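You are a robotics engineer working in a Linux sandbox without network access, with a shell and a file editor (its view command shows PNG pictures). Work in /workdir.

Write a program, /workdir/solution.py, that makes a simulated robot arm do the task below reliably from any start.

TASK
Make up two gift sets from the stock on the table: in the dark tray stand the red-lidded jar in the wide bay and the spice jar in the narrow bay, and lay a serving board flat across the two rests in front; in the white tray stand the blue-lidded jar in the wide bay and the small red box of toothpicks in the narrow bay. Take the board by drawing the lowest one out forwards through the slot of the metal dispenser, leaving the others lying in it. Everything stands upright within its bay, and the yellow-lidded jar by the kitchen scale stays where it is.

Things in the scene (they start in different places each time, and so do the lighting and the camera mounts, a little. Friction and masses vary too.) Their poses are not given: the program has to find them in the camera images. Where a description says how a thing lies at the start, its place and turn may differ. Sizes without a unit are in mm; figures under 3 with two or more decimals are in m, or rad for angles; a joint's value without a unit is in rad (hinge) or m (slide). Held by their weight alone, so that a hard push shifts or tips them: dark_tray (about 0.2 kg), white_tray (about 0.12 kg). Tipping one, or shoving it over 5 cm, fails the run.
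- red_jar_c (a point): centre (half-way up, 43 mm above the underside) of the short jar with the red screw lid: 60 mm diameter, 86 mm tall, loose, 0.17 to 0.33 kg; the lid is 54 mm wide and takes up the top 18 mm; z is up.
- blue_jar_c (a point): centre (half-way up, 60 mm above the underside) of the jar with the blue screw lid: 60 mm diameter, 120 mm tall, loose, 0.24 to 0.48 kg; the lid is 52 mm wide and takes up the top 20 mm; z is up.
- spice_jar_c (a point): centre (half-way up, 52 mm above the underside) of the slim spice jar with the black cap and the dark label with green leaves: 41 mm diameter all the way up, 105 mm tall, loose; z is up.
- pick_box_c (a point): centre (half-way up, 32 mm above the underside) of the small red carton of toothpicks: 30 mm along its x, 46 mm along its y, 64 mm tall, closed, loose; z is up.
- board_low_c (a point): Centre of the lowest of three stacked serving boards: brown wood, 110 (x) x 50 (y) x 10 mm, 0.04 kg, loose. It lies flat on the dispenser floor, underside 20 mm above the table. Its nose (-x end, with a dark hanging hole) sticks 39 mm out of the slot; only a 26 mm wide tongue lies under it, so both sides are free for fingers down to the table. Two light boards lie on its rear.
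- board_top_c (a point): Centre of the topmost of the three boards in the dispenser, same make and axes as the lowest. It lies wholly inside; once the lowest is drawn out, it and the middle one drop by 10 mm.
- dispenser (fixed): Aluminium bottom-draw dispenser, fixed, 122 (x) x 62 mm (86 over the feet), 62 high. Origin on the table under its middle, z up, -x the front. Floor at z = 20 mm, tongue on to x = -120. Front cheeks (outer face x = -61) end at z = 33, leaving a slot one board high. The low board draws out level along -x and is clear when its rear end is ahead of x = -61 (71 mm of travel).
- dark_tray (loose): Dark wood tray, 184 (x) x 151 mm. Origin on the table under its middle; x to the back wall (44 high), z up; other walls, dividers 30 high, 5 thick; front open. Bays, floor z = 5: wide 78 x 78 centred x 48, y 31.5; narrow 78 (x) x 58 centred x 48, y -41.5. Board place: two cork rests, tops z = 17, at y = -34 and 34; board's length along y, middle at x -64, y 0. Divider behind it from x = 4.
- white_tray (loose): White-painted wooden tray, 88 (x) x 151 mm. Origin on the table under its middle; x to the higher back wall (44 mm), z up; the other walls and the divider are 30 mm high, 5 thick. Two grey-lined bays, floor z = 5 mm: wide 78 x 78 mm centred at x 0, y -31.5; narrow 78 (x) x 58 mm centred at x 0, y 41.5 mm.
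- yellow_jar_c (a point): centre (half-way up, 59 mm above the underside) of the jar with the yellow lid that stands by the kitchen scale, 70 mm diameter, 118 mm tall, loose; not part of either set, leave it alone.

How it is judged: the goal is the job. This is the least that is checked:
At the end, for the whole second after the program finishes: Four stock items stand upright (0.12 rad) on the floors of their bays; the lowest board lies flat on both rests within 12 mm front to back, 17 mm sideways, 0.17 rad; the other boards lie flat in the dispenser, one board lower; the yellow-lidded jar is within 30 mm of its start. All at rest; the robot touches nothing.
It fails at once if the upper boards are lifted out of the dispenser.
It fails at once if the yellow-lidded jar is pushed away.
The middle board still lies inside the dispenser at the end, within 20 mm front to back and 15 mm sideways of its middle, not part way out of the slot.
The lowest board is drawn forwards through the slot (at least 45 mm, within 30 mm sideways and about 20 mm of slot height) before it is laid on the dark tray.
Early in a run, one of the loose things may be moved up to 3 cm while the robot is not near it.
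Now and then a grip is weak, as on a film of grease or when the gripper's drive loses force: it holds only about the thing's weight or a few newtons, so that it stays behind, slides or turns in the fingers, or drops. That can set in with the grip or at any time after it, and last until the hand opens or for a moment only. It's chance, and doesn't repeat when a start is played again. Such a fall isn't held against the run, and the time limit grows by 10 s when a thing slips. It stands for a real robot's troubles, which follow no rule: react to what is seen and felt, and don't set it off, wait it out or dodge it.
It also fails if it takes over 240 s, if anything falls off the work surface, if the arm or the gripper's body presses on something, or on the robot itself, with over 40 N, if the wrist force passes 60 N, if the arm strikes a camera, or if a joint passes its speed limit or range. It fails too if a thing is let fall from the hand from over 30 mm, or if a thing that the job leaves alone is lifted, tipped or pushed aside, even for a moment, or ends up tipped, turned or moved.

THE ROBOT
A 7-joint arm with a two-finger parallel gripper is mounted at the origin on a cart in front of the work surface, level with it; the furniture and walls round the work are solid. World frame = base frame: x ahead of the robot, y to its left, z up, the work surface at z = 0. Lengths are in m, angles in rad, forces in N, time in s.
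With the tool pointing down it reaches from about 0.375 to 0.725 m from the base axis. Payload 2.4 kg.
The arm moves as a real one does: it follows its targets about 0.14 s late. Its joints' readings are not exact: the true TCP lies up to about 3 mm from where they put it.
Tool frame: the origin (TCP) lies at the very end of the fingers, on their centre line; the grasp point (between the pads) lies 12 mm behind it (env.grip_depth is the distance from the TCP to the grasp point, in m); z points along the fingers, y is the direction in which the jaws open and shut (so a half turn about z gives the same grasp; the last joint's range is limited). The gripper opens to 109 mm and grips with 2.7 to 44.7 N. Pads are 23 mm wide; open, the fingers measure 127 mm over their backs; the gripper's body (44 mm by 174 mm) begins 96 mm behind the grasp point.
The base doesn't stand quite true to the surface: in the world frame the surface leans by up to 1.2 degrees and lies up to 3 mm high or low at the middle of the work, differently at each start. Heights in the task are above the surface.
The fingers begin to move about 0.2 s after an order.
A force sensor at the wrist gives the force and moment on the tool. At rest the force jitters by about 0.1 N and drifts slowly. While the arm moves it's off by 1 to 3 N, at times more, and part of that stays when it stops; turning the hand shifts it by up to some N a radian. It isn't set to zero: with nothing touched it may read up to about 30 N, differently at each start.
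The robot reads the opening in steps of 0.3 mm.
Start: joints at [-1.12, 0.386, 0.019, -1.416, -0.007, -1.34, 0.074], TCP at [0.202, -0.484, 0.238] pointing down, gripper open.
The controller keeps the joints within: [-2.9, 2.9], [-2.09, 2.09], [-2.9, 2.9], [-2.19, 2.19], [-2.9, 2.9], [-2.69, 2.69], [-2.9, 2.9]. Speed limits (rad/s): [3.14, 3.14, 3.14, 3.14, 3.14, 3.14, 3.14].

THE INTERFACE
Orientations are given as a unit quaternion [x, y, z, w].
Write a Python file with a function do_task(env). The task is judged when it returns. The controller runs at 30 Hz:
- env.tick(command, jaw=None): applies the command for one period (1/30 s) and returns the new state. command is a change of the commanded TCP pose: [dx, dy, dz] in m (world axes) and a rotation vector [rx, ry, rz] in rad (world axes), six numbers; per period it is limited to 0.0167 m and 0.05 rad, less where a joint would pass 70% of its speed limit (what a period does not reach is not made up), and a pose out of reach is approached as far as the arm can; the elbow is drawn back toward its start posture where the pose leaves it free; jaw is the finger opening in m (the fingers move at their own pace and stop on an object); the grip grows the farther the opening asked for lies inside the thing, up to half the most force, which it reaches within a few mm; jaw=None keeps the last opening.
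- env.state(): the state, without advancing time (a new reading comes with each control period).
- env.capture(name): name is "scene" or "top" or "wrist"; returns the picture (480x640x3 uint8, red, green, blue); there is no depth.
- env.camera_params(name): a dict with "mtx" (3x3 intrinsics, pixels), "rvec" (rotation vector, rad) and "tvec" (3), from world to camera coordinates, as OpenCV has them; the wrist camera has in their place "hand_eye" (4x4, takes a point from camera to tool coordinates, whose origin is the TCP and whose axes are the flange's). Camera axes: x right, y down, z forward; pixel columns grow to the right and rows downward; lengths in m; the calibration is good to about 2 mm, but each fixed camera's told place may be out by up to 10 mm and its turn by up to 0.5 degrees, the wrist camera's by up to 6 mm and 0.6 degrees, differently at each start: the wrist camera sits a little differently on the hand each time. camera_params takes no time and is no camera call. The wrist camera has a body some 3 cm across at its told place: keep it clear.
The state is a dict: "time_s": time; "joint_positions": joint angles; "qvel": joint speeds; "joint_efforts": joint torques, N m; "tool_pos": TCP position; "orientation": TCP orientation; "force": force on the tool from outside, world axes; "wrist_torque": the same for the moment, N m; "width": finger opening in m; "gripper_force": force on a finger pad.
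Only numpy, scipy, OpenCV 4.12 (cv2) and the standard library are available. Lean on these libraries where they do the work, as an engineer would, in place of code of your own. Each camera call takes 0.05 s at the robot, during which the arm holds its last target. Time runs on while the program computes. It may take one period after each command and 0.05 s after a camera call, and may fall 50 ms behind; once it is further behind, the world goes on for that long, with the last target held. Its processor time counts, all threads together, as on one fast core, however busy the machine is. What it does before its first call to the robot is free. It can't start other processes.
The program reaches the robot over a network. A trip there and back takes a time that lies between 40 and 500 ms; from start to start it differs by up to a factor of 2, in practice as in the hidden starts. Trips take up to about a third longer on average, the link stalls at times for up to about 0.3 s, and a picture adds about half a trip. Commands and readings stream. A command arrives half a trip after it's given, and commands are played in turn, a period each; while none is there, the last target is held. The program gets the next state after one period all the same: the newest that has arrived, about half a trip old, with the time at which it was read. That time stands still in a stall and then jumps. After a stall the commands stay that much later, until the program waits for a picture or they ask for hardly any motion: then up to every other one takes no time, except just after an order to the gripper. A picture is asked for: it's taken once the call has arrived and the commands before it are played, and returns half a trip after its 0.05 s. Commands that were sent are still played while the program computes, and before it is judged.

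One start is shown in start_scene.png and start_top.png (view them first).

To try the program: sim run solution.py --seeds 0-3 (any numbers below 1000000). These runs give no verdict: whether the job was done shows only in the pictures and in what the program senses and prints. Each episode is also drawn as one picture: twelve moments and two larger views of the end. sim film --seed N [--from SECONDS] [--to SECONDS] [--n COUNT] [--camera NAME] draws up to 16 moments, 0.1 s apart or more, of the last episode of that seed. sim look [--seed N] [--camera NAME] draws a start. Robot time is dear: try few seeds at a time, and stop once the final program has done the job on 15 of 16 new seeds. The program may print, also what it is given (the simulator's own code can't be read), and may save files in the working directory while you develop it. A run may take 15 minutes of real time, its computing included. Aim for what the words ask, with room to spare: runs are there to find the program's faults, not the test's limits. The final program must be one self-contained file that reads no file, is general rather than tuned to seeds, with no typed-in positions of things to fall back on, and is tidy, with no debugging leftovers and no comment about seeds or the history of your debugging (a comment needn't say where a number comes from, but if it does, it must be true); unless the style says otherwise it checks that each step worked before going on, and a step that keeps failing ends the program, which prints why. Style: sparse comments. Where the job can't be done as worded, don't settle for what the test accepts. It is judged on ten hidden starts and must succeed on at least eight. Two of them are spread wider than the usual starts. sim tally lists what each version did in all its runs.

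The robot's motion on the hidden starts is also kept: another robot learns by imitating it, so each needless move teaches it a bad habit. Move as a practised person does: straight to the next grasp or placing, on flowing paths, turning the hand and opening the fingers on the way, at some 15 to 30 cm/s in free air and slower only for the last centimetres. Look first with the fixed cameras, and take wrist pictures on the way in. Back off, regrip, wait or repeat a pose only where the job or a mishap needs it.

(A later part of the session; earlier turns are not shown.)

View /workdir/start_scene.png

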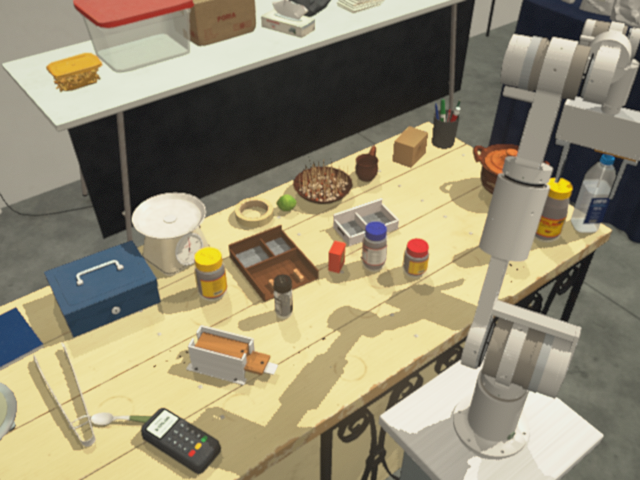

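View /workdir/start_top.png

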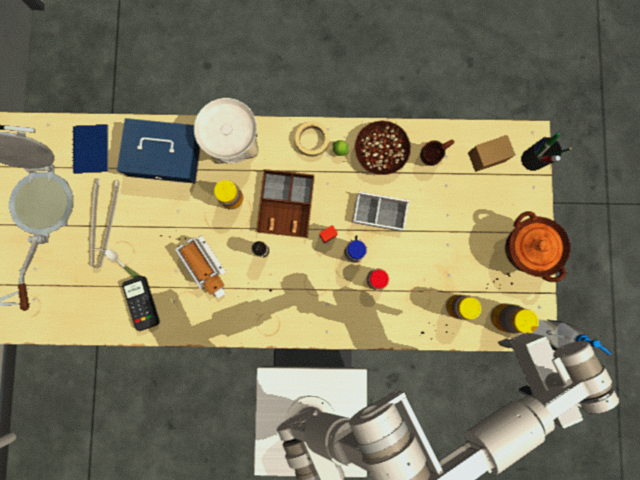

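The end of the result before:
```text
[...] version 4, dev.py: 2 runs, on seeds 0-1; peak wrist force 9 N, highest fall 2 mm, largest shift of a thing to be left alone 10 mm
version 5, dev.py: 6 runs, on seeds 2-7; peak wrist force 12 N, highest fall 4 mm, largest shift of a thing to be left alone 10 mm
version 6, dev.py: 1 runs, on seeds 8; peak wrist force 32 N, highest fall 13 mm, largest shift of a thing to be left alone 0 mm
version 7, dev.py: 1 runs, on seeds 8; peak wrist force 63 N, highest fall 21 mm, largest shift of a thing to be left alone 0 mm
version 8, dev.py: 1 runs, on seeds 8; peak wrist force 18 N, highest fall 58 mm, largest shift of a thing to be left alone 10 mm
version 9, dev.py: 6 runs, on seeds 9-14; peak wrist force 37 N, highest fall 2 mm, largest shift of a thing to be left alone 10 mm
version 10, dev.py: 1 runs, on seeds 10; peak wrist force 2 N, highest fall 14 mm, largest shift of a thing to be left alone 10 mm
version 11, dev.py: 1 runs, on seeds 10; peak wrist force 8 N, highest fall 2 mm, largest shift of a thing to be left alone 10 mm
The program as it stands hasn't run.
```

```bash
cd /workdir; sed -n 228,450p b_work.py
```

```bash
cd /workdir; sed -n 450,660p b_work.py
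```

```bash
cd /workdir; cat a_vis.py
```

```text
    def locate_in_slot(self, picture, board):
        """Looks for the board anywhere along its way out of the dispenser."""
        last, dispenser = board.local, self.frames["dispenser"]
        board.parent, results = dispenser, []
        for x in np.arange(-0.124, -0.036, 0.004):
            board.local = pose((x, 0, 0.02))
            score, share = self.score(picture, [board])
            results.append((score * (share > 0.25), board.local))
        score, board.local = max(results, key=lambda r: r[0])
        self.reset(board, (4, 2, 0.5, 0, 0, 30))
        log(f"   slot {score:.2f} {board.local[0,3]:.3f}")  #DBG
        if score > 0.7 and self.refine(picture, [board], least=0.75):
            return True
        board.parent, board.local = self.table, last
        return False

    def attach(self, body):
        """Hangs a thing on the hand, centred and squared between the fingers."""
        self.grip.local = pose((0, 0, -0.012)) @ FLIP
        T = inv(self.grip.world) @ body.world
        if body.round[0]:
            now, squared = T[:3, 2], unit(T[:3, 2] * (1, 0, 1))
        else:
            now = T[:3, abs(T[1, :3]).argmax()]
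            squared = np.array([0, np.sign(now[1]), 0])
        T = screw(np.r_[0, 0, 0, np.cross(now, squared)]) @ T
        T[1, 3] -= apply(T, body.middle)[1]
        body.parent, body.local = self.grip, T
        self.reset(body, np.zeros(6))

    def detach(self, body, spread):
        body.parent, body.local = self.table, self.on_table(body)
        self.reset(body, spread)

    def track_held(self, picture, body):
        """Measures how a held thing has slid or swung in the fingers; tells whether it is seen there."""
        before = self.grip.local
        if body.name == "board":
            seen = self.fit_held_board(picture, body)
        else:
            self.fit_held(picture, body, self.held_shift(picture, body, np.arange(-6, 7) * 0.1))
            seen = self.score(picture, [body])[0] > SEEN
        log(f"   held {body.name} fit {unscrew(inv(before)@self.grip.local)*1e3} agree {self.agreement:.2f} score {self.score(picture, [body])[0]:.2f} sup {body.name=='board' and self.support(picture, body):.2f}")  #DBG
        # Things slide down, not up, so a small rise is doubted.
        rise = (inv(before) @ self.grip.local)[2, 3]
        self.grip.local = self.grip.local @ pose((0, 0, -np.clip(rise / 2, 0, 0.0012)))
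        return seen

    def held_shift(self, picture, body, pitches):
        """The slide and swing in the fingers that best agree with a picture's colours, small ones preferred."""
        points, colour, weight, _ = self.template([body], picture.eye, picture)
        points = apply(inv(self.grip.world), points)
        shifts = grid(np.arange(-4, 6) * 0.004, np.arange(-14, 3) * 0.003)[:, [0, 2, 1]]
        results = []
        for pitch in pitches:
            moved = apply(pose(pitch=pitch), points) + shifts[:, None]
            scores = picture.fit(colour, picture.project(apply(self.grip.world, moved))) @ weight
            scores -= 2 * np.linalg.norm(shifts, axis=1) + 0.3 * abs(pitch)
            results.append((scores.max(), pose(shifts[scores.argmax()], pitch=pitch)))
        return max(results, key=lambda r: r[0])[1]

    def fit_held(self, picture, body, move):
        x, _, z, _, pitch, _ = abs(unscrew(move)) / MM
        self.reset(self.grip, (3 + x, 0.7, 4 + z, 5, (10 if body.round[0] else 30) + pitch, 8))
        fitted = self.refine(picture, [body], self.grip.local @ move, (10, 6, 3, 3), self.grip)
        if not fitted and x + z > 15:
            self.grip.local = self.grip.local @ move
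        return fitted

    def fit_held_board(self, picture, board):
        """Goes by the board's edges, since its colour is much like the dark tray's."""
        saved, best = self.save(), (0.58, None)
        swings = [pose(pitch=pitch) for pitch in (*np.arange(1, 11) * 0.15, -0.2, -0.4)]
        for move in [np.eye(4), self.held_shift(picture, board, [0]), *swings]:
            if self.fit_held(picture, board, move) and self.score(picture, [board])[0] > SEEN:
                merit = (self.agreement + self.support(picture, board)) / 2
                best = max(best, (merit, self.save()), key=lambda b: b[0])
            self.restore(saved)
            if best[0] > 0.75:
                break
        if best[1]:
            self.restore(best[1])
        return bool(best[1])


# ---------------------------------------------------------------- motion

RATE = 30
FAST, BRISK, SLOW, TURN = 0.28, 0.18, 0.06, 1.2
SHOULDER_HEIGHT, WRIST_LENGTH = 0.226, 0.339


def hand_pose(q):
    """Tool pose from x, y, z, yaw, pitch and roll; with all angles zero it points down."""
    return pose(q[:3], *q[3:]) @ FLIP


def hand_coords(T):
    return np.r_[T[:3, 3], Rotation.from_matrix((T @ FLIP)[:3, :3]).as_euler("ZYX")]


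def shifted(q, ahead=0.0, up=0.0):
    return q + (ahead * np.cos(q[3]), ahead * np.sin(q[3]), up, 0, 0, 0)


def wrist_turn(q):
    """The hand's yaw from the line of the arm, which the last joint has to supply."""
    return wrap(q[3] - np.arctan2(q[1], q[0]))


def strain(q):
    """How far a hand pose lies outside what the arm reaches with ease; zero within."""
    T = hand_pose(q)
    stretch = np.linalg.norm(apply(T, (0, 0, -WRIST_LENGTH)) - (0, 0, SHOULDER_HEIGHT))
    outward = T[:2, 2] @ unit(q[:2])
    return max(0, 0.4 - stretch, stretch - 0.79, (outward - 0.4) / 3, (abs(wrist_turn(q)) - 2.55) / 3)


class Slip(Mishap):
    def __init__(self, place):
        super().__init__("it slipped out of the fingers")
        self.place = place


class Blocked(Mishap):
    pass


class Arm:
    """Streams smooth paths that are given in the table's frame."""

    def __init__(self, env):
        self.env = env
        self.state = env.state()
        self.target = tool_pose(self.state)
        self.ground = np.eye(4)
        self.jaw = self.state["width"]
        self.least_width = 0.0

    @property
    def at(self):
        return self.unwound(hand_coords(inv(self.ground) @ self.target))

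    @staticmethod
    def unwound(q):
        return np.r_[q[:3], np.arctan2(q[1], q[0]) + wrist_turn(q), q[4:]]

    def step(self, target):
        turn = Rotation.from_matrix(target[:3, :3] @ self.target[:3, :3].T).as_rotvec()
        self.state = self.env.tick(np.r_[target[:3, 3] - self.target[:3, 3], turn], self.jaw)
        self.target = target

    def hold(self, seconds):
        for _ in range(round(seconds * RATE)):
            self.step(self.target)

    def move(self, legs, jaw=None, jaw_after=0, blend=0.4, guard=None):
        """Runs through (coordinates, speed) legs with rounded corners; the jaw is set after jaw_after legs."""
        points, times = [self.at], [0.0]
        for q, speed in legs:
            q = self.unwound(q)
            d = q - points[-1]
            times.append(times[-1] + max(np.linalg.norm(d[:3]) / speed, np.linalg.norm(d[3:] * (1 + abs(q[4]), 2, 2)) / TURN, 1e-3))
            points.append(q)
        window = np.hanning(round(blend * RATE) + 2)[1:-1]
        clock = np.arange(-(len(window) // 2), times[-1] * RATE + len(window) / 2 + 1) / RATE
        path = np.column_stack([np.interp(clock, times, column) for column in np.transpose(points)])
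        path = convolve1d(path, window / window.sum(), axis=0, mode="nearest")
        force = self.state["force"].copy()
        for i, (t, q) in enumerate(zip(clock, path)):
            if jaw is not None and t >= times[jaw_after]:
                self.jaw = jaw
            self.step(self.ground @ hand_pose(q))
            if guard and np.linalg.norm(self.state["force"] - force) > guard:
                self.target_back()
                raise Mishap("the hand ran into something")
            if self.state["width"] < self.least_width:
                slip = Slip(self.state["tool_pos"])
                self.brake(q, q - path[max(i - 1, 0)])
                raise slip

    def brake(self, q, velocity):
        for share in np.linspace(0.85, 0, 6):
            q = q + velocity * share
            self.step(self.ground @ hand_pose(q))

    def target_back(self):
        """Takes the load off by returning the target to just above where the arm was last seen."""
        start, end = self.at, shifted(self.unwound(hand_coords(inv(self.ground) @ tool_pose(self.state))), up=0.004)
        for q in np.linspace(start, end, 2 + int(np.linalg.norm((end - start)[:3]) / 0.008))[1:]:
            self.step(self.ground @ hand_pose(q))

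    def settle(self):
        """Waits for the arm to arrive, and ties the target to where it is."""
        self.hold(1.0)
        self.target = tool_pose(self.state)

    def capture(self, name):
        """Takes a picture with the arm at rest, and ties the target to where the arm is."""
        image = self.env.capture(name)
        self.state = self.env.state()
        self.target = tool_pose(self.state)
        return image


# ---------------------------------------------------------------- the job

# Tray, place in it, the yaws that fit there (None for any) and the play in x and y.
PLACES = {
    "red jar": ("dark tray", (0.048, 0.0315, 0.005), None, (0.012, 0.012)),
    "spice jar": ("dark tray", (0.050, -0.0415, 0.005), None, (0.023, 0.012)),
    "blue jar": ("white tray", (0, -0.0315, 0.005), None, (0.012, 0.012)),
    "toothpick box": ("white tray", (-0.004, 0.0415, 0.005), (-np.pi / 2, np.pi / 2), (0.022, 0.017)),
    "board": ("dark tray", (-0.064, 0, 0.017), (-np.pi / 2, np.pi / 2), (0.008, 0.012)),
}
# Height of the fingertips above a standing thing's underside.
TIP_HEIGHT = {"red jar": 0.042, "blue jar": 0.068, "spice jar": 0.060, "toothpick box": 0.037}
SPARE_TO_GRASP, SPARE_TO_RELEASE = 0.03, 0.013
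FIRM_GRIP = 15
ATTEMPTS = 6


def hand_points(width):
```

```text
def hand_points(width):
    """Points on the underside and outside of the hand and its camera, in the tool's frame."""
    y = width / 2
    rows = [(0.012, y, 0), (0.012, y + 0.01, 0), (0.012, y + 0.011, -0.045), (0.017, y + 0.035, -0.088),
            (0.022, 0.087, -0.107), (0.022, 0.045, -0.107), (0.022, 0, -0.107), (0.022, 0.087, -0.17),
            (0.045, 0.03, -0.19)]
    points = [(sx * x, sy * y, z) for x, y, z in rows for sx in (-1, 1) for sy in (-1, 1)]
    return np.array(points + [(0.095, 0.017, -0.155), (0.06, 0.017, -0.155)])


class Job:
    def __init__(self, env):
        self.work = Workplace(env.camera_params)
        self.arm = Arm(env)
        self.held = self.last_held = self.taken_from = None
        self.placed, self.checked, self.lost = set(), set(), set()
        self.bare_spots = None

    # ---- seeing

    def look(self, camera="wrist"):
        self.arm.hold(0.17)
        return self.work.picture(camera, self.arm.capture(camera), self.arm.state)

    def follow(self, picture, *but):
        """Follows whatever else is well in view."""
        work = self.work
        for body in work.obstacles(*but, *self.placed, *self.lost):
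            if body.parent is work.table and upright(body.local):
                work.track(picture, body.name)

    def check_placed(self, picture):
        work = self.work
        for name in self.placed - self.checked:
            if work.confirm(picture, work.frames[name]) and self.in_place(work.frames[name]):
                self.checked.add(name)

    def align(self):
        """Makes the arm's idea of the table agree with the last wrist picture."""
        self.arm.ground = tool_pose(self.arm.state) @ inv(self.work.tool.world) @ self.work.table.world

    def sees(self, picture, name):
        self.follow(picture, name)
        seen = self.work.track(picture, name, wanted=True)
        self.align()
        self.check_placed(picture)
        snap(self, picture)  #DBG
        return seen

    def in_place(self, body):
        tray, spot, yaws, play = PLACES[body.name]
        T = inv(self.work.frames[tray].world) @ body.world
        square = body.name != "board" or abs(wrap(heading(T) - yaws[0], np.pi)) < 0.12
        log(f"   in_place {body.name} {(T[:3,3]-spot)*1e3} tilt {np.arccos(T[2,2]):.3f} yaw {heading(T):.3f}")  #DBG
        return square and T[2, 2] > np.cos(0.12) and (abs(T[:3, 3] - spot) < (*play, 0.008)).all()

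    def sight(self, body):
        """Finds a lost thing: from close above where it should be, then from higher up, then with the top camera."""
        arm, work = self.arm, self.work
        self.lost.add(body.name)
        if body.parent is not work.table:
            work.detach(body, UNPLACED)
        height, surveyed = 0.16, False
        for _ in range(5):
            spot = apply(body.local, body.middle)
            q = shifted(np.r_[spot[:2], height, np.clip(arm.at[3], -1, 1), 0, 0], -0.03)
            q[:2] = unit(q[:2]) * np.clip(np.hypot(*q[:2]), 0.38, 0.68)
            arm.move(self.route(q, 0.1), 0.1, 1)
            picture = self.look()
            self.follow(picture)
            found = body.name == "board" and work.locate_in_slot(picture, body) or work.locate(picture, body)
            self.align()
            snap(self, picture)  #DBG
            if found:
                if height < 0.2 and np.linalg.norm((apply(work.on_table(body), body.middle) - spot)[:2]) < 0.1:
                    self.lost.discard(body.name)
                    return
                work.detach(body, UNPLACED)
                height = 0.16
            elif height < 0.2:
                height = 0.27
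            elif not surveyed:
                surveyed, height, side = True, 0.16, np.sign(arm.at[1]) or 1
                arm.move(self.route(np.array([0.25, 0.45 * side, 0.27, side, 0, 0]), 0.1))
                if not work.locate(self.look("top"), body):
                    break
            else:
                break
        raise Mishap("it is nowhere to be seen")

    # ---- planning

    def room(self, q, width, *but):
        """Least distance from the hand at q, or coming down to it, to anything it could hit."""
        points = apply(hand_pose(q), hand_points(width))
        gaps = (body.gaps(points) for body in self.work.obstacles(*but))
        return min(np.maximum(distance, points[:, 2:] - tops).min() for distance, tops in gaps)

    def choose(self, options, yaw, wanted_room, *but, weight=250):
        """Of (hand pose, opening, cost) options, the one in reach with room enough and the least turning."""
        at = self.arm.at

        def cost(option):
            q, width, extra = option
            turning = 0.5 * abs(self.arm.unwound(q)[3] - at[3]) + abs(wrap(q[3] - yaw))
            return extra + turning + 300 * strain(q) + weight * max(0, wanted_room - self.room(q, width, *but))

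        return min(options, key=cost)[0]

    def route(self, goal, width, least_rise=0.0):
        """Legs to a goal, or to a point above it, as low as the things on the way allow."""
        start, goal = self.arm.at, self.arm.unwound(goal)
        points = hand_points(width)
        if self.held:
            points = np.vstack([points, apply(self.in_hand(), self.held.corners)])
        share = np.linspace(0, 1, 25)
        line = start + share[:, None] * (goal - start)
        line[:, :2] = unit(line[:, :2]) * np.maximum(np.hypot(*line.T[:2]), min(0.385, *np.hypot(*line[[0, -1]].T[:2])))[:, None]
        cloud = np.vstack([apply(hand_pose(q), points) for q in line])
        floor = np.full(len(cloud), 0.03)
        for body in self.work.obstacles():
            distance, tops = body.gaps(cloud)
            floor = np.maximum(floor, np.where(distance < 0.035, tops + 0.022, 0).max(1))
        z = maximum_filter1d(line[:, 2] + (floor - cloud[:, 2]).reshape(len(line), -1).max(1), 3, mode="nearest")
        z[0], z[-1] = max(z[0], start[2] + least_rise), max(z[-1], goal[2])
        hull = [0]
        while (i := hull[-1]) < len(z) - 1:
            hull.append(i + 1 + np.argmax((z[i + 1:] - z[i]) / (share[i + 1:] - share[i])))
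        line[:, 2] = np.interp(share, share[hull], z[hull])
        return [(line[0], BRISK if self.held else 0.22)] + [(q, FAST) for q in line[1:]]

    def in_hand(self):
        return inv(self.work.tool.world) @ self.held.world

    def span(self, body, q):
        """A thing's width between the fingers of the hand at q."""
        if body.round[0]:
            return body.size[0]
        return body.size[abs(hand_pose(q)[:3, 1] @ self.work.on_table(body)[:3, :3]).argmax()]

    def opening(self, body, q):
        """As wide an opening for a grasp as the things around it allow."""
        size = self.span(body, q)
        for spare, room in ((0.044, 0.015), (SPARE_TO_GRASP, 0.003)):
            if self.room(q, size + spare, body.name) > room:
                return min(size + spare, 0.108)
        return size + SPARE_TO_RELEASE

    def top(self, body):
        return apply(self.work.on_table(body), body.corners)[:, 2].max()

    def grasp_pose(self, body, yaw):
        T = self.work.on_table(body)
        if body.parent is not self.work.table:
            return np.r_[apply(T, (-0.039, 0, -0.004)), heading(T), 0, 0]
        if body.name == "board":
            low = [np.r_[apply(T, (x, 0, -0.003)), heading(T) + turn, 0, 0]
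                   for x in (0, -0.03, 0.03) for turn in (0, np.pi)]
            poses = [(clear := self.above_ground(q, body), 300 * (clear[2] - q[2])) for q in low]
        elif body.round[0]:
            xyz = apply(T, (0, 0, TIP_HEIGHT[body.name]))
            poses = [(np.r_[xyz, yaw + turn, 0, 0], 0) for turn in np.arange(-8, 9) * 0.2]
        else:
            xyz = apply(T, (0, 0, TIP_HEIGHT[body.name]))
            poses = [(np.r_[xyz, heading(T) + k * np.pi / 2, 0, 0], 0 if k % 2 else 2.5) for k in range(4)]
        return self.choose([(q, self.span(body, q) + SPARE_TO_GRASP, c) for q, c in poses], yaw, 0.02, body.name)

    def above_ground(self, q, body):
        """The hand pose q, raised if need be until the open fingertips clear what lies under them."""
        tips = apply(hand_pose(q), hand_points(self.span(body, q) + SPARE_TO_GRASP)[:8])
        ground = self.work.ground(tips, 0.003, 0.045, body.name)
        return shifted(q, up=max(0, (ground + 0.003 - tips[:, 2]).max()))

    def place_pose(self, body, yaw):
        tray, spot, yaws, _ = PLACES[body.name]
        T, grasp = self.work.on_table(self.work.frames[tray]), inv(self.in_hand())
        if yaws is None:
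            yaws = yaw - hand_coords(T @ grasp)[3] + np.arange(-8, 9) * 0.2
        width = self.arm.state["width"] + SPARE_TO_RELEASE
        poses = [shifted(hand_coords(T @ pose(spot, turn) @ grasp), up=0.0015) for turn in yaws]
        return self.choose([(q, width, 0) for q in poses], yaw, 0.01, tray)

    def slanted_grasp(self, body, T):
        """A grasp from the top end of a thing lying at T, and a cost that is zero if the grasp can be made."""
        axis = T[:3, 2]
        q = np.r_[apply(T, body.middle) + 0.008 * axis, np.arctan2(-axis[1], -axis[0]), -np.pi / 4, 0]
        q[:3] += 0.009 * hand_pose(q)[:3, 2]
        clear = self.above_ground(q, body)
        room = self.room(clear, self.span(body, q) + SPARE_TO_GRASP, body.name)
        return clear, 300 * (strain(q) + max(0, clear[2] - q[2] - 0.006) + max(0, 0.012 - room))

    def spot_costs(self):
        """For each bare spot, how crowded and how far away it is."""
        gaps = np.min([b.gaps(self.bare_spots)[0].min(1) for b in self.work.obstacles()], axis=0)
        return 100 * np.maximum(0, 0.1 - gaps) + 4 * np.linalg.norm(self.bare_spots[:, :2] - self.arm.at[:2], axis=1)

    def free_spot(self, body, rests):
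        """Where to put the held thing on bare table, in one of the attitudes rests, taken from the arm's line."""
        grasp, at = inv(self.in_hand()), self.arm.at
        costs, options = self.spot_costs(), []
        for i in np.argsort(costs)[:120 // len(rests)]:
            spot = self.bare_spots[i]
            for rest in rests:
                T = pose(spot, np.arctan2(spot[1], spot[0])) @ rest
                later = 0 if upright(T) else 3 * self.slanted_grasp(body, T)[1]
                options.append((hand_coords(T @ grasp), 0.1, costs[i] + later))
        return hand_pose(self.choose(options, at[3], 0.025)) @ self.in_hand()

    def order(self):
        """The stock by the shortest way round, the lower thing of each tray first; then the board."""
        frames = self.work.frames
```

```text
"""Makes up two gift sets: four stock items into their bays, and a board from the dispenser onto the rests."""
import collections
import itertools

import cv2
import numpy as np
from scipy.ndimage import convolve1d, maximum_filter1d
from scipy.spatial import cKDTree
from scipy.spatial.transform import Rotation

MM = 1e-3


class Mishap(Exception):
    """A step did not work."""


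# ---------------------------------------------------------------- geometry

def pose(xyz=(0, 0, 0), yaw=0.0, pitch=0.0, roll=0.0):
    T = np.eye(4)
    T[:3, :3] = Rotation.from_euler("ZYX", [yaw, pitch, roll]).as_matrix()
    T[:3, 3] = xyz
    return T


def screw(d):
    """Transform from a shift and a rotation vector."""
    T = np.eye(4)
    T[:3, :3] = cv2.Rodrigues(np.array(d[3:], float))[0]
    T[:3, 3] = d[:3]
    return T


def unscrew(T):
    return np.r_[T[:3, 3], Rotation.from_matrix(T[:3, :3]).as_rotvec()]


def apply(T, p):
    return np.asarray(p) @ T[:3, :3].T + T[:3, 3]


def heading(T):
    return np.arctan2(T[1, 0], T[0, 0])


def wrap(angle, period=2 * np.pi):
    return (angle + period / 2) % period - period / 2


def unit(v):
    return v / (np.linalg.norm(v, axis=-1, keepdims=True) + 1e-12)


def tool_pose(state):
    return screw(np.r_[state["tool_pos"], Rotation.from_quat(state["orientation"]).as_rotvec()])


def grid(xs, ys, z=0.0):
    x, y = np.meshgrid(xs, ys)
    return np.c_[x.ravel(), y.ravel(), np.full(x.size, z)]


inv = np.linalg.inv
FLIP = pose(roll=np.pi)

# ---------------------------------------------------------------- colours

# RGB in full light, and the range of shading that is accepted.
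PALETTE = {
    "table": ((185, 174, 138), 0.38, 1.2),
    "red": ((178, 42, 50), 0.4, 1.25),
    "carton": ((188, 68, 54), 0.4, 1.25),
    "blue": ((46, 58, 138), 0.4, 1.3),
    "yellow": ((208, 175, 58), 0.4, 1.2),
    "black": ((34, 34, 32), 0.2, 1.65),
    "wood": ((88, 59, 44), 0.4, 1.3),
    "board": ((160, 110, 74), 0.4, 1.2),
    "cork": ((165, 126, 92), 0.45, 1.25),
    "liner": ((116, 118, 123), 0.42, 1.15),
    "white": ((200, 201, 196), 0.28, 1.25),
    "finger": ((78, 79, 81), 0.75, 2.0),
}
CLASSES = list(PALETTE) + ["solid"]
TABLE, BLACK, WOOD, SOLID = map(CLASSES.index, ("table", "black", "wood", "solid"))
BROWNS = [CLASSES.index(c) for c in ("wood", "board", "cork")]
GREYS = [CLASSES.index(c) for c in ("liner", "white", "finger")]
BINS, LOG_FLOOR, LOG_SPAN = 64, 0.15, 2.7


def colour_code(relative):
    """Position in the colour table of a colour given relative to the table top's."""
    return np.log(relative / LOG_FLOOR + 1) * (BINS / LOG_SPAN)


def colour_table():
    """How well each coded colour fits each class, from 0 to 1."""
    def saturate(rgb, k):
        grey = np.dot(rgb, (0.3, 0.59, 0.11))
        return np.maximum(grey + k * (np.array(rgb) - grey), 0)

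    cells = np.indices((BINS,) * 3).reshape(3, -1).T + 0.5
    rows = []
    for name, (rgb, darkest, brightest) in PALETTE.items():
        pale = name in ("table", "liner", "white", "finger")
        shades = [s * saturate(rgb, k) / saturate(PALETTE["table"][0], np.clip(k, 0.95, 1.5 if pale else 1.3))
                  for k in np.linspace(0.75, 1.5 if pale else 1.7, 24) for s in np.geomspace(darkest, brightest, 30)]
        tints = [(r, 1, b) for r in (1, 1.06, 1.12) for b in ((0.85, 0.95, 1.05, 1.15) if name == "black" else (1,))]
        shades = (np.array(shades)[:, None] * tints).reshape(-1, 3)
        spread = 1.5 if pale else 3.2 if name in ("red", "carton", "blue", "yellow") else 2.2
        distance = cKDTree(colour_code(shades)).query(cells, distance_upper_bound=4 * spread)[0]
        rows.append(1 / (1 + (distance / spread) ** 4))
    return np.array(rows + [1 - rows[TABLE]], np.float32)


# ---------------------------------------------------------------- models

def block(colour, x0, x1, y0, y1, z0, z1):
    return CLASSES.index(colour), False, np.array([x0, y0, z0]) * MM, np.array([x1, y1, z1]) * MM


def drum(colour, diameter, z0, z1):
    r = diameter / 2
    return CLASSES.index(colour), True, np.array([-r, -r, z0]) * MM, np.array([r, r, z1]) * MM


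def mirrored(colour, x0, x1, y0, y1, z0, z1):
    return [block(colour, x0, x1, y0, y1, z0, z1), block(colour, x0, x1, -y1, -y0, z0, z1)]


def tray_parts(colour, half, divider_y, rounding):
    """Floor, walls and the two lined bays at the back of a tray."""
    front, x, y = half - 88, half - rounding, 75.5 - rounding
    return [block(colour, -x, x, -y, y, 0, 4.9),
            block(colour, half - 5, x, -y, y, 0, 44 - rounding),
            *mirrored(colour, -x, half - 5, 70.5, y, 0, 30 - rounding),
            block(colour, front + rounding, front + 5, -70.5, 70.5, 5, 30 - rounding),
            block(colour, front + 5, half - 5, divider_y - 2.5, divider_y + 2.5, 5, 30 - rounding),
            block("liner", front + 5, half - 5, -70.5, divider_y - 2.5, 4.9, 5.3),
            block("liner", front + 5, half - 5, divider_y + 2.5, 70.5, 4.9, 5.3)]


def finger_parts(width):
    y = width / MM / 2
    return [*mirrored("black", -11.2, 11.2, y, y + 2.5, -57.5, -0.3),
            *mirrored("finger", -12, 12, y + 2.5, y + 10, -100, 0),
            *mirrored("finger", -17, 17, y + 3, y + 35, -108, -88),
            block("finger", -22, 22, -87, 87, -170, -107.5)]


# Sizes are as the cameras see them, a little under the true ones because edges are rounded.
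# The first part's colour tells a thing from its surroundings.
MODELS = {
    "red jar": [drum("red", 52.4, 66.5, 84), drum("solid", 59.5, 13, 61), drum("solid", 48, 0, 66.5)],
    "blue jar": [drum("blue", 50.5, 99, 118.5), drum("solid", 59, 18, 87), drum("solid", 46, 0, 99)],
    "spice jar": [drum("black", 40.8, 81, 101.5), drum("solid", 40.8, 8, 81), drum("solid", 32, 0, 8)],
    "toothpick box": [block("carton", -14.5, 14.5, -22.5, 22.5, 0.5, 63.5)],
    "yellow jar": [drum("yellow", 62, 96, 118), drum("solid", 70, 0, 92)],
    "dark tray": tray_parts("wood", 92, -10, 0.55) + mirrored("cork", -82, -46, 29, 39, 5, 17),
    "white tray": tray_parts("white", 44, 10, 0.85),
    "board": [block("board", -54.6, 54.6, -24.6, 24.6, 0, 10)],
    "stack": [block("board", -54.6, 54.6, -24.6, 24.6, 0, 20)],
    "dispenser": [block("white", -60.5, 60.5, -30.5, 30.5, 0, 20), block("white", -120, -61, -13, 13, 16, 20),
                  *mirrored("white", -60.5, 60.5, 27, 30.5, 0, 61.5), *mirrored("white", -60.5, 60.5, 30.5, 42.5, 0, 3),
                  *mirrored("white", -60.5, -57, 11, 27, 33, 61.5), *mirrored("white", 57, 60.5, 11, 27, 20, 61.5)],
}


class Frame:
    """A pose in a tree of poses, with the solid parts that hang on it."""

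    def __init__(self, name, parent, local, slot):
        self.name, self.parent, self.local = name, parent, local
        self.slot = np.arange(6 * slot, 6 * slot + 6)
        self.parts = []

    @property
    def world(self):
        return self.parent.world @ self.local if self.parent else self.local

    def chain(self):
        return [self] + (self.parent.chain() if self.parent else [])

    def shape(self, parts):
        self.parts = parts
        self.colour, self.round, self.lo, self.hi = map(np.array, zip(*parts))
        lo, hi = self.lo.min(0), self.hi.max(0)
        self.middle, self.size = (lo + hi) / 2, hi - lo
        self.corners = np.array(list(itertools.product(*zip(lo, hi))))

    def cast(self, eye, rays):
        """Distance to the first part along each unit ray, and that part's colour class."""
        T = self.world
        o = (eye - T[:3, 3]) @ T[:3, :3]
        d = rays @ T[:3, :3] + 1e-12
        depth, colour = np.full(len(d), np.inf), np.zeros(len(d), int)
        near = np.flatnonzero(np.linalg.norm(np.cross(d, self.middle - o), axis=1) < np.linalg.norm(self.size) / 2)
        if not len(near):
            return depth, colour
        d = d[near].T[:, :, None]
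        a, b = (self.lo - o).T[:, None] / d, (self.hi - o).T[:, None] / d
        enter, leave = np.minimum(a, b).max(0), np.maximum(a, b).min(0)
        if self.round.any():
            dd, od = d[0] ** 2 + d[1] ** 2, d[0] * o[0] + d[1] * o[1]
            root = np.sqrt(np.maximum(od ** 2 - dd * (o[:2] @ o[:2] - self.hi[:, 0] ** 2), 0))
            enter, leave = np.maximum(enter, (-od - root) / dd), np.minimum(leave, (-od + root) / dd)
        enter[(enter >= leave) | (enter < 0)] = np.inf
        depth[near], colour[near] = enter.min(1), self.colour[enter.argmin(1)]
        return depth, colour

    def gaps(self, points):
        """Horizontal distance from points in the table's frame to each part, and the heights of the parts' tops."""
        T = inv(self.chain()[-1].world) @ self.world
        if T[2, 2] < 0.75:
            corners = apply(T, self.corners)
            ends = np.linspace(*apply(T, [(0, 0, 0.01), (0, 0, self.size[2] - 0.01)]), 5)
            distance = np.linalg.norm(points[:, None, :2] - ends[:, :2], axis=2) - self.size[:2].max() / 2
            return distance, np.full(5, corners[:, 2].max())
        p = apply(inv(T), points)[:, None, :2]
        beyond = np.maximum(self.lo[:, :2] - p, p - self.hi[:, :2])
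        square = np.linalg.norm(np.maximum(beyond, 0), axis=2) + np.minimum(beyond.max(2), 0)
        return np.where(self.round, np.linalg.norm(p, axis=2) - self.hi[:, 0], square), self.hi[:, 2] + T[2, 3]

    def outline(self, eye):
        """Points on the parts' edges and the edges' directions there, in this frame."""
        step = np.linalg.norm(self.size) / 28 if self.name != "hand" else 2.5 * MM
        eye = apply(inv(self.world), eye)
        lines, points, tangents = [], [], []
        for colour, is_round, lo, hi in self.parts:
            if CLASSES[colour] == "finger":
                continue
            if is_round:
                angle = np.arange(0, 2 * np.pi, step / hi[0])
                for z in (lo[2], hi[2]):
                    points.append(np.c_[hi[0] * np.cos(angle), hi[0] * np.sin(angle), np.full(len(angle), z)])
                    tangents.append(np.c_[-np.sin(angle), np.cos(angle), 0 * angle])
                half = np.arccos(min(1, hi[0] / (np.hypot(*eye[:2]) + 1e-9)))
                for angle in np.arctan2(eye[1], eye[0]) + np.array([-half, half]):
                    lines.append(([hi[0] * np.cos(angle), hi[0] * np.sin(angle), lo[2]], 2, hi[2] - lo[2]))
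            else:
                for corner in itertools.product(*zip(lo, hi)):
                    lines += [(corner, k, hi[k] - lo[k]) for k in range(3) if corner[k] == lo[k]]
        for start, axis, length in lines:
            n = int(length / step)
            if n:
                direction = np.tile(np.eye(3)[axis], (n, 1))
                points.append(start + direction * ((np.arange(n) + 0.5) * length / n)[:, None])
                tangents.append(direction)
        return np.vstack(points), np.vstack(tangents)


def cast(bodies, eye, rays):
    """Depth, colour class and index of the body that each ray meets first; -1 for the table."""
    depths, colours = map(np.array, zip(*(b.cast(eye, rays) for b in bodies)))
    first, i = depths.argmin(0), np.arange(len(rays))
    hit = np.isfinite(depths[first, i])
    return depths[first, i], np.where(hit, colours[first, i], TABLE), np.where(hit, first, -1)


class Picture:
    """A camera image with its geometry and its colours balanced on the table top."""

    def __init__(self, image, camera, table, fits):
        self.image, self.camera, self.fits = image, camera, fits
        self.smooth = cv2.GaussianBlur(image.astype(np.float32), (0, 0), 0.6)
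        uv = self.project(apply(table.world, grid(np.arange(0.3, 0.75, 0.01), np.arange(-0.45, 0.45, 0.01))))
        u, v = uv[self.inside(uv)].astype(int).T
        samples = self.smooth[v, u]
        r, g, b = samples.T
        pale = samples[(abs(r - g) < 0.2 * g) & (b < 0.92 * g) & (b > 0.5 * g)]
        if len(pale) < 30:
            raise Mishap(f"the {camera.name} camera does not see the table")
        lit = np.median(pale[pale[:, 1] >= np.percentile(pale[:, 1], 60)], axis=0)
        bins = np.minimum(colour_code(np.arange(256)[:, None] / lit), BINS - 1).astype(np.uint8)
        code = cv2.LUT(np.rint(self.smooth).astype(np.uint8), bins[None]).astype(np.int32)
        self.code = (code[..., 0] * BINS + code[..., 1]) * BINS + code[..., 2]

    @property
    def eye(self):
        return self.camera.world[:3, 3]

    def project(self, points):
        p = points @ (M := self.camera.mtx @ inv(self.camera.world)[:3])[:, :3].T + M[:, 3]
        return p[..., :2] / np.maximum(p[..., 2:], 1e-3)

    def rays(self, uv):
        return unit(np.c_[uv, np.ones(len(uv))] @ (self.camera.world[:3, :3] @ inv(self.camera.mtx)).T)

    def inside(self, uv, margin=2):
        return ((uv > margin) & (uv < np.array(self.image.shape[1::-1]) - 1 - margin)).all(-1)

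    def fit(self, colour, uv):
        """How well the pixels at uv fit the colour classes."""
        h, w = self.code.shape
        u, v = np.clip(uv[..., 0] + 0.5, 0, w - 1).astype(int), np.clip(uv[..., 1] + 0.5, 0, h - 1).astype(int)
        return self.fits[colour, self.code[v, u]]


# ---------------------------------------------------------------- estimation

class Scene:
    """Kalman filter over the poses of cameras, table and things, fed with edges found in pictures."""

    def __init__(self):
        self.fits = colour_table()
        self.frames = {}
        self.cov = np.zeros((0, 0))
        self.agreement = 0.0

    def add(self, name, parent, local, spread, parts=None):
        frame = self.frames[name] = Frame(name, parent, local, len(self.frames))
        self.cov = np.pad(self.cov, (0, 6))
        self.reset(frame, spread)
        if parts:
            frame.shape(parts)
        return frame

    def reset(self, frame, spread):
        """Forgets what was known of a frame; spread is in mm along its axes and mrad about them."""
        self.cov[frame.slot, :] = self.cov[:, frame.slot] = 0
        self.loosen(frame, spread)

    def loosen(self, frame, spread):
        self.cov[frame.slot, frame.slot] += (np.array(spread) * MM) ** 2

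    def save(self):
        return [f.local for f in self.frames.values()], self.cov.copy()

    def restore(self, saved):
        for frame, local in zip(self.frames.values(), saved[0]):
            frame.local = local
        self.cov = saved[1].copy()

    def bodies(self):
        return [f for f in self.frames.values() if f.parts]

    def template(self, group, eye, picture=None, cells=20, alone=False):
        """Surface points of a group as seen from eye, and a ring of points around it, with weights.

        With a picture, points that are hidden or outside it are left out; the share that is left comes last.
        """
        corners = np.vstack([apply(b.world, b.corners) for b in group])
        centre = corners.mean(0)
        axis = unit(centre - eye)
        side = unit(np.cross(axis, group[0].world[:3, :3] @ (0.93, 0.36, 0.07)))
        basis = np.array([side, np.cross(axis, side)])
        flat = (corners - eye) @ basis.T / ((corners - eye) @ axis)[:, None]
        step = np.sqrt(np.ptp(flat, axis=0).prod()) / cells
        us, vs = (np.arange(lo - 2.5 * step, hi + 3 * step, step) for lo, hi in zip(flat.min(0), flat.max(0)))
        rays = unit(axis + grid(us, vs)[:, :2] @ basis)
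        depth, colour, owner = cast(group, eye, rays)
        hit = owner >= 0
        mask = hit.reshape(len(vs), len(us)).astype(np.uint8)
        ring = (cv2.dilate(mask, np.ones((3, 3), np.uint8), iterations=2) > mask).ravel()
        key = group[0].colour[0]
        depth[ring], colour[ring] = np.median(depth[hit]), SOLID if alone else key
        keep = hit | ring
        if picture:
            others = [b for b in self.bodies() if b not in group]
            keep &= picture.inside(picture.project(eye + rays))
            keep[keep] = cast(others, eye, rays[keep])[0] > np.where(hit, depth, 10)[keep]
        share = (keep & hit & (colour == key)).sum() / max(1, (hit & (colour == key)).sum())
        counts = np.bincount(colour[keep & hit], minlength=len(CLASSES))
        weight = np.where(keep & hit, np.where(colour == SOLID, 0.4, 1) / np.sqrt(np.maximum(counts[colour], 1)), 0)
        weight = weight / max(weight.sum(), 1e-9) - (keep & ring) / max(1, (keep & ring).sum())
        return eye + rays[keep] * depth[keep, None], colour[keep], weight[keep], share

    def score(self, picture, group):
        """How well a group's present pose agrees with a picture (1 at best), and the share of it in view."""
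        points, colour, weight, share = self.template(group, picture.eye, picture)
        return picture.fit(colour, picture.project(points)) @ weight, share

    def search(self, picture, group, reach, turn):
        """Best pose for a group near its present one, moved over the table; returns its score and the pose."""
        body = group[0]
        points, colour, weight, _ = self.template(group, picture.eye, picture)
        parent = body.parent.world
        points, best = apply(inv(parent), points), body.local
        step, turn_step = min(reach / 3, 7 * MM), 0.1
        while True:
            span = np.arange(-round(reach / step), round(reach / step) + 1) * step
            shifts, results = grid(span, span), []
            some = slice(None, None, 2 if step > 5 * MM else 1)
            for angle in np.arange(-round(turn / turn_step), round(turn / turn_step) + 1) * turn_step:
                move = pose(best[:3, 3], angle) @ pose(-best[:3, 3])
                uv = picture.project(apply(parent @ move, points[some]) + (shifts @ parent[:3, :3].T)[:, None])
                scores = picture.fit(colour[some], uv) @ weight[some]
                results.append((scores.max(), pose(shifts[scores.argmax()]) @ move))
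            score, move = max(results, key=lambda r: r[0])
            points, best = apply(move, points), move @ best
            if step < 3 * MM:
                return score, best
            reach, step, turn, turn_step = step, step / 3, min(turn, turn_step), turn_step / 3

    def survey(self, picture, group, attitudes, spots):
        """Scores of a group, seen from straight above, in each attitude with its middle over each spot."""
        body, table, scores = group[0], self.frames["table"].world, []
        for attitude in attitudes:
            body.local = attitude
            points, colour, weight, _ = self.template(group, apply(table, (0, 0, 3)), cells=11, alone=True)
            scores.append(picture.fit(colour, picture.project(points + (spots @ table[:3, :3].T)[:, None])) @ weight)
        return np.array(scores)

    def edges(self, picture, body):
        """The body's visible edge points that part two colours: points, directions and the colours."""
        eye, T = picture.eye, body.world
        local, along = body.outline(eye)
        points = apply(T, local)
        uv = picture.project(points)
        normal = unit(picture.project(points + along @ T[:3, :3].T * MM) - uv)[:, ::-1] * (1, -1)
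        keep = picture.inside(uv, 8)
        local, along, points, uv, normal = (a[keep] for a in (local, along, points, uv, normal))
        bodies = self.bodies()
        depth, colour, owner = (a.reshape(4, -1) for a in cast(
            bodies, eye, picture.rays(np.vstack([uv + k * normal for k in (-0.15, 0.15, -2, 2)]))))
        distance = np.linalg.norm(points - eye, axis=1)
        touches = (abs(depth[:2] - distance) < 2.5 * MM) & (owner[:2] == bodies.index(body))
        keep = (touches.any(0) & (depth[:2] > distance - 2.5 * MM).all(0) & (colour[0] != colour[1])
                & ((colour[:2] == colour[2:]) | (colour[:2] == SOLID) & (colour[1::-1] != TABLE)).all(0)
                & ~np.isin(colour[:2], GREYS).all(0))
        return local[keep], along[keep], colour[0, keep], colour[1, keep]

    @staticmethod
    def measure(picture, body, edges, reach):
        """Looks across each edge for its step in the picture; returns points, normals and the steps' pixels."""
        local, along, before, after = edges
        T = body.world
        points = apply(T, local)
        uv = picture.project(points)
        normal = unit(picture.project(points + along @ T[:3, :3].T * MM) - uv)[:, ::-1] * (1, -1)
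        offsets = np.arange(-reach - 2, reach + 2.1, 0.5)
        line = uv[:, None] + offsets[:, None] * normal[:, None]
        profile = cv2.remap(picture.smooth, line.astype(np.float32), None, cv2.INTER_LINEAR)
        slope = np.linalg.norm(profile[:, 5:-3] - profile[:, 3:-5], axis=2)
        # Only the named colour counts next to a jar's body, which may have any.
        vague = [(c == SOLID) & (other != TABLE) for c, other in ((before, after), (after, before))]
        side = picture.fit(after[:, None], line) * ~vague[1][:, None] - picture.fit(before[:, None], line) * ~vague[0][:, None]
        contrast = np.clip(side[:, 8:] - side[:, :-8], 0, 1)
        # Light wood in shadow looks like dark wood in the light, so those are told by the step in brightness.
        woods = np.isin(before, BROWNS) & np.isin(after, BROWNS) & ((before == WOOD) | (after == WOOD))
        light = np.log(profile[woods, :, 1] + 5) * np.where(before[woods] == WOOD, 1, -1)[:, None]
        brown = np.max([picture.fit(c, line[woods]) for c in BROWNS], axis=0)
        contrast[woods] = np.clip((light[:, 8:] - light[:, :-8]) / 0.5, 0, 1) * np.minimum(brown[:, 8:], brown[:, :-8])
        peak = (slope[:, 1:-1] >= slope[:, :-2]) & (slope[:, 1:-1] > slope[:, 2:]) & (slope[:, 1:-1] > 6)
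        merit = peak * (contrast * np.minimum(slope, 40) ** 0.3)[:, 1:-1] * (1 - 0.3 * (offsets[5:-5] / reach) ** 2)
        i, k = np.arange(len(uv)), merit.argmax(1) + 1
        a, b, c = slope[i, k - 1], slope[i, k], slope[i, k + 1]
        offset = offsets[k + 4] + 0.25 * (a - c) / np.minimum(a - 2 * b + c, -1e-6)
        found = (merit.max(1) > 0) & (contrast[i, k] > 0.4)
        return local[found], normal[found], (uv + offset[:, None] * normal)[found]

    def support(self, picture, body):
        """Share of a block's edges that the picture bears out, for the direction with the least."""
        edges, shares = self.edges(picture, body), []
        for axis in (0, 1):
            some = [a[edges[1][:, axis] > 0.9] for a in edges]
            if len(some[0]) < 6:
                return 0
            residual = self.linearise(picture, body, *self.measure(picture, body, some, 3))[0]
            shares.append((abs(residual) < 1.8).sum() / len(some[0]))
        return min(shares)

    def linearise(self, picture, body, local, normal, pixels):
        """Residuals in pixels and their derivatives by every frame's six coordinates."""
        points = apply(body.world, local)
        uv = picture.project(points)
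        M = picture.camera.mtx @ inv(picture.camera.world)[:3]
        pull = (normal @ M[:2, :3] - (normal * uv).sum(1)[:, None] * M[2, :3]) / (points @ M[2, :3] + M[2, 3])[:, None]
        J = np.zeros((len(uv), len(self.cov)))
        for sign, end in ((1, body), (-1, picture.camera)):
            for frame in end.chain():
                T = frame.world
                J[:, frame.slot] += sign * np.c_[pull @ T[:3, :3], np.cross(points - T[:3, 3], pull) @ T[:3, :3]]
        return (normal * (pixels - uv)).sum(1), J

    def refine(self, picture, group, start=None, reaches=(7, 4, 3), moved=None, least=0.4):
        """Fits a group's edges, with the frame moved set out at start. Changes nothing if too few edges agree."""
        frames = list(self.frames.values())
        prior = [f.local for f in frames]
        delta = np.zeros(len(self.cov))

        def adopt():
            for frame, T in zip(frames, prior):
                frame.local = T @ screw(delta[frame.slot])

        if start is not None:
            moved = moved or group[0]
            delta[moved.slot] = unscrew(inv(moved.local) @ start)
            adopt()
        agreement = 0
        for n, reach in enumerate(reaches):
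            if n != len(reaches) - 1:
                edges = [(b, e) for b in group if len((e := self.edges(picture, b))[0])]
            found = [(b, self.measure(picture, b, e, reach)) for b, e in edges]
            if sum(len(m[0]) for _, m in found) < 10:
                agreement = 0
                break
            for scale in (reach / 2, reach / 4):
                residual, J = map(np.concatenate, zip(*(self.linearise(picture, b, *m) for b, m in found)))
                weight = min(1, 25 / len(J)) / 0.7 ** 2 / (1 + (residual / scale) ** 2)
                cov = np.linalg.solve(np.eye(len(delta)) + self.cov @ (J.T * weight) @ J, self.cov)
                delta = cov @ (J.T * weight) @ (residual + J @ delta)
                adopt()
            agreement = (abs(residual) < 1.5).sum() / sum(len(e[0]) for _, e in edges)
        if agreement > least:
            self.cov = (cov + cov.T) / 2
        else:
            for frame, T in zip(frames, prior):
                frame.local = T
        self.agreement = agreement
        return agreement > least
```

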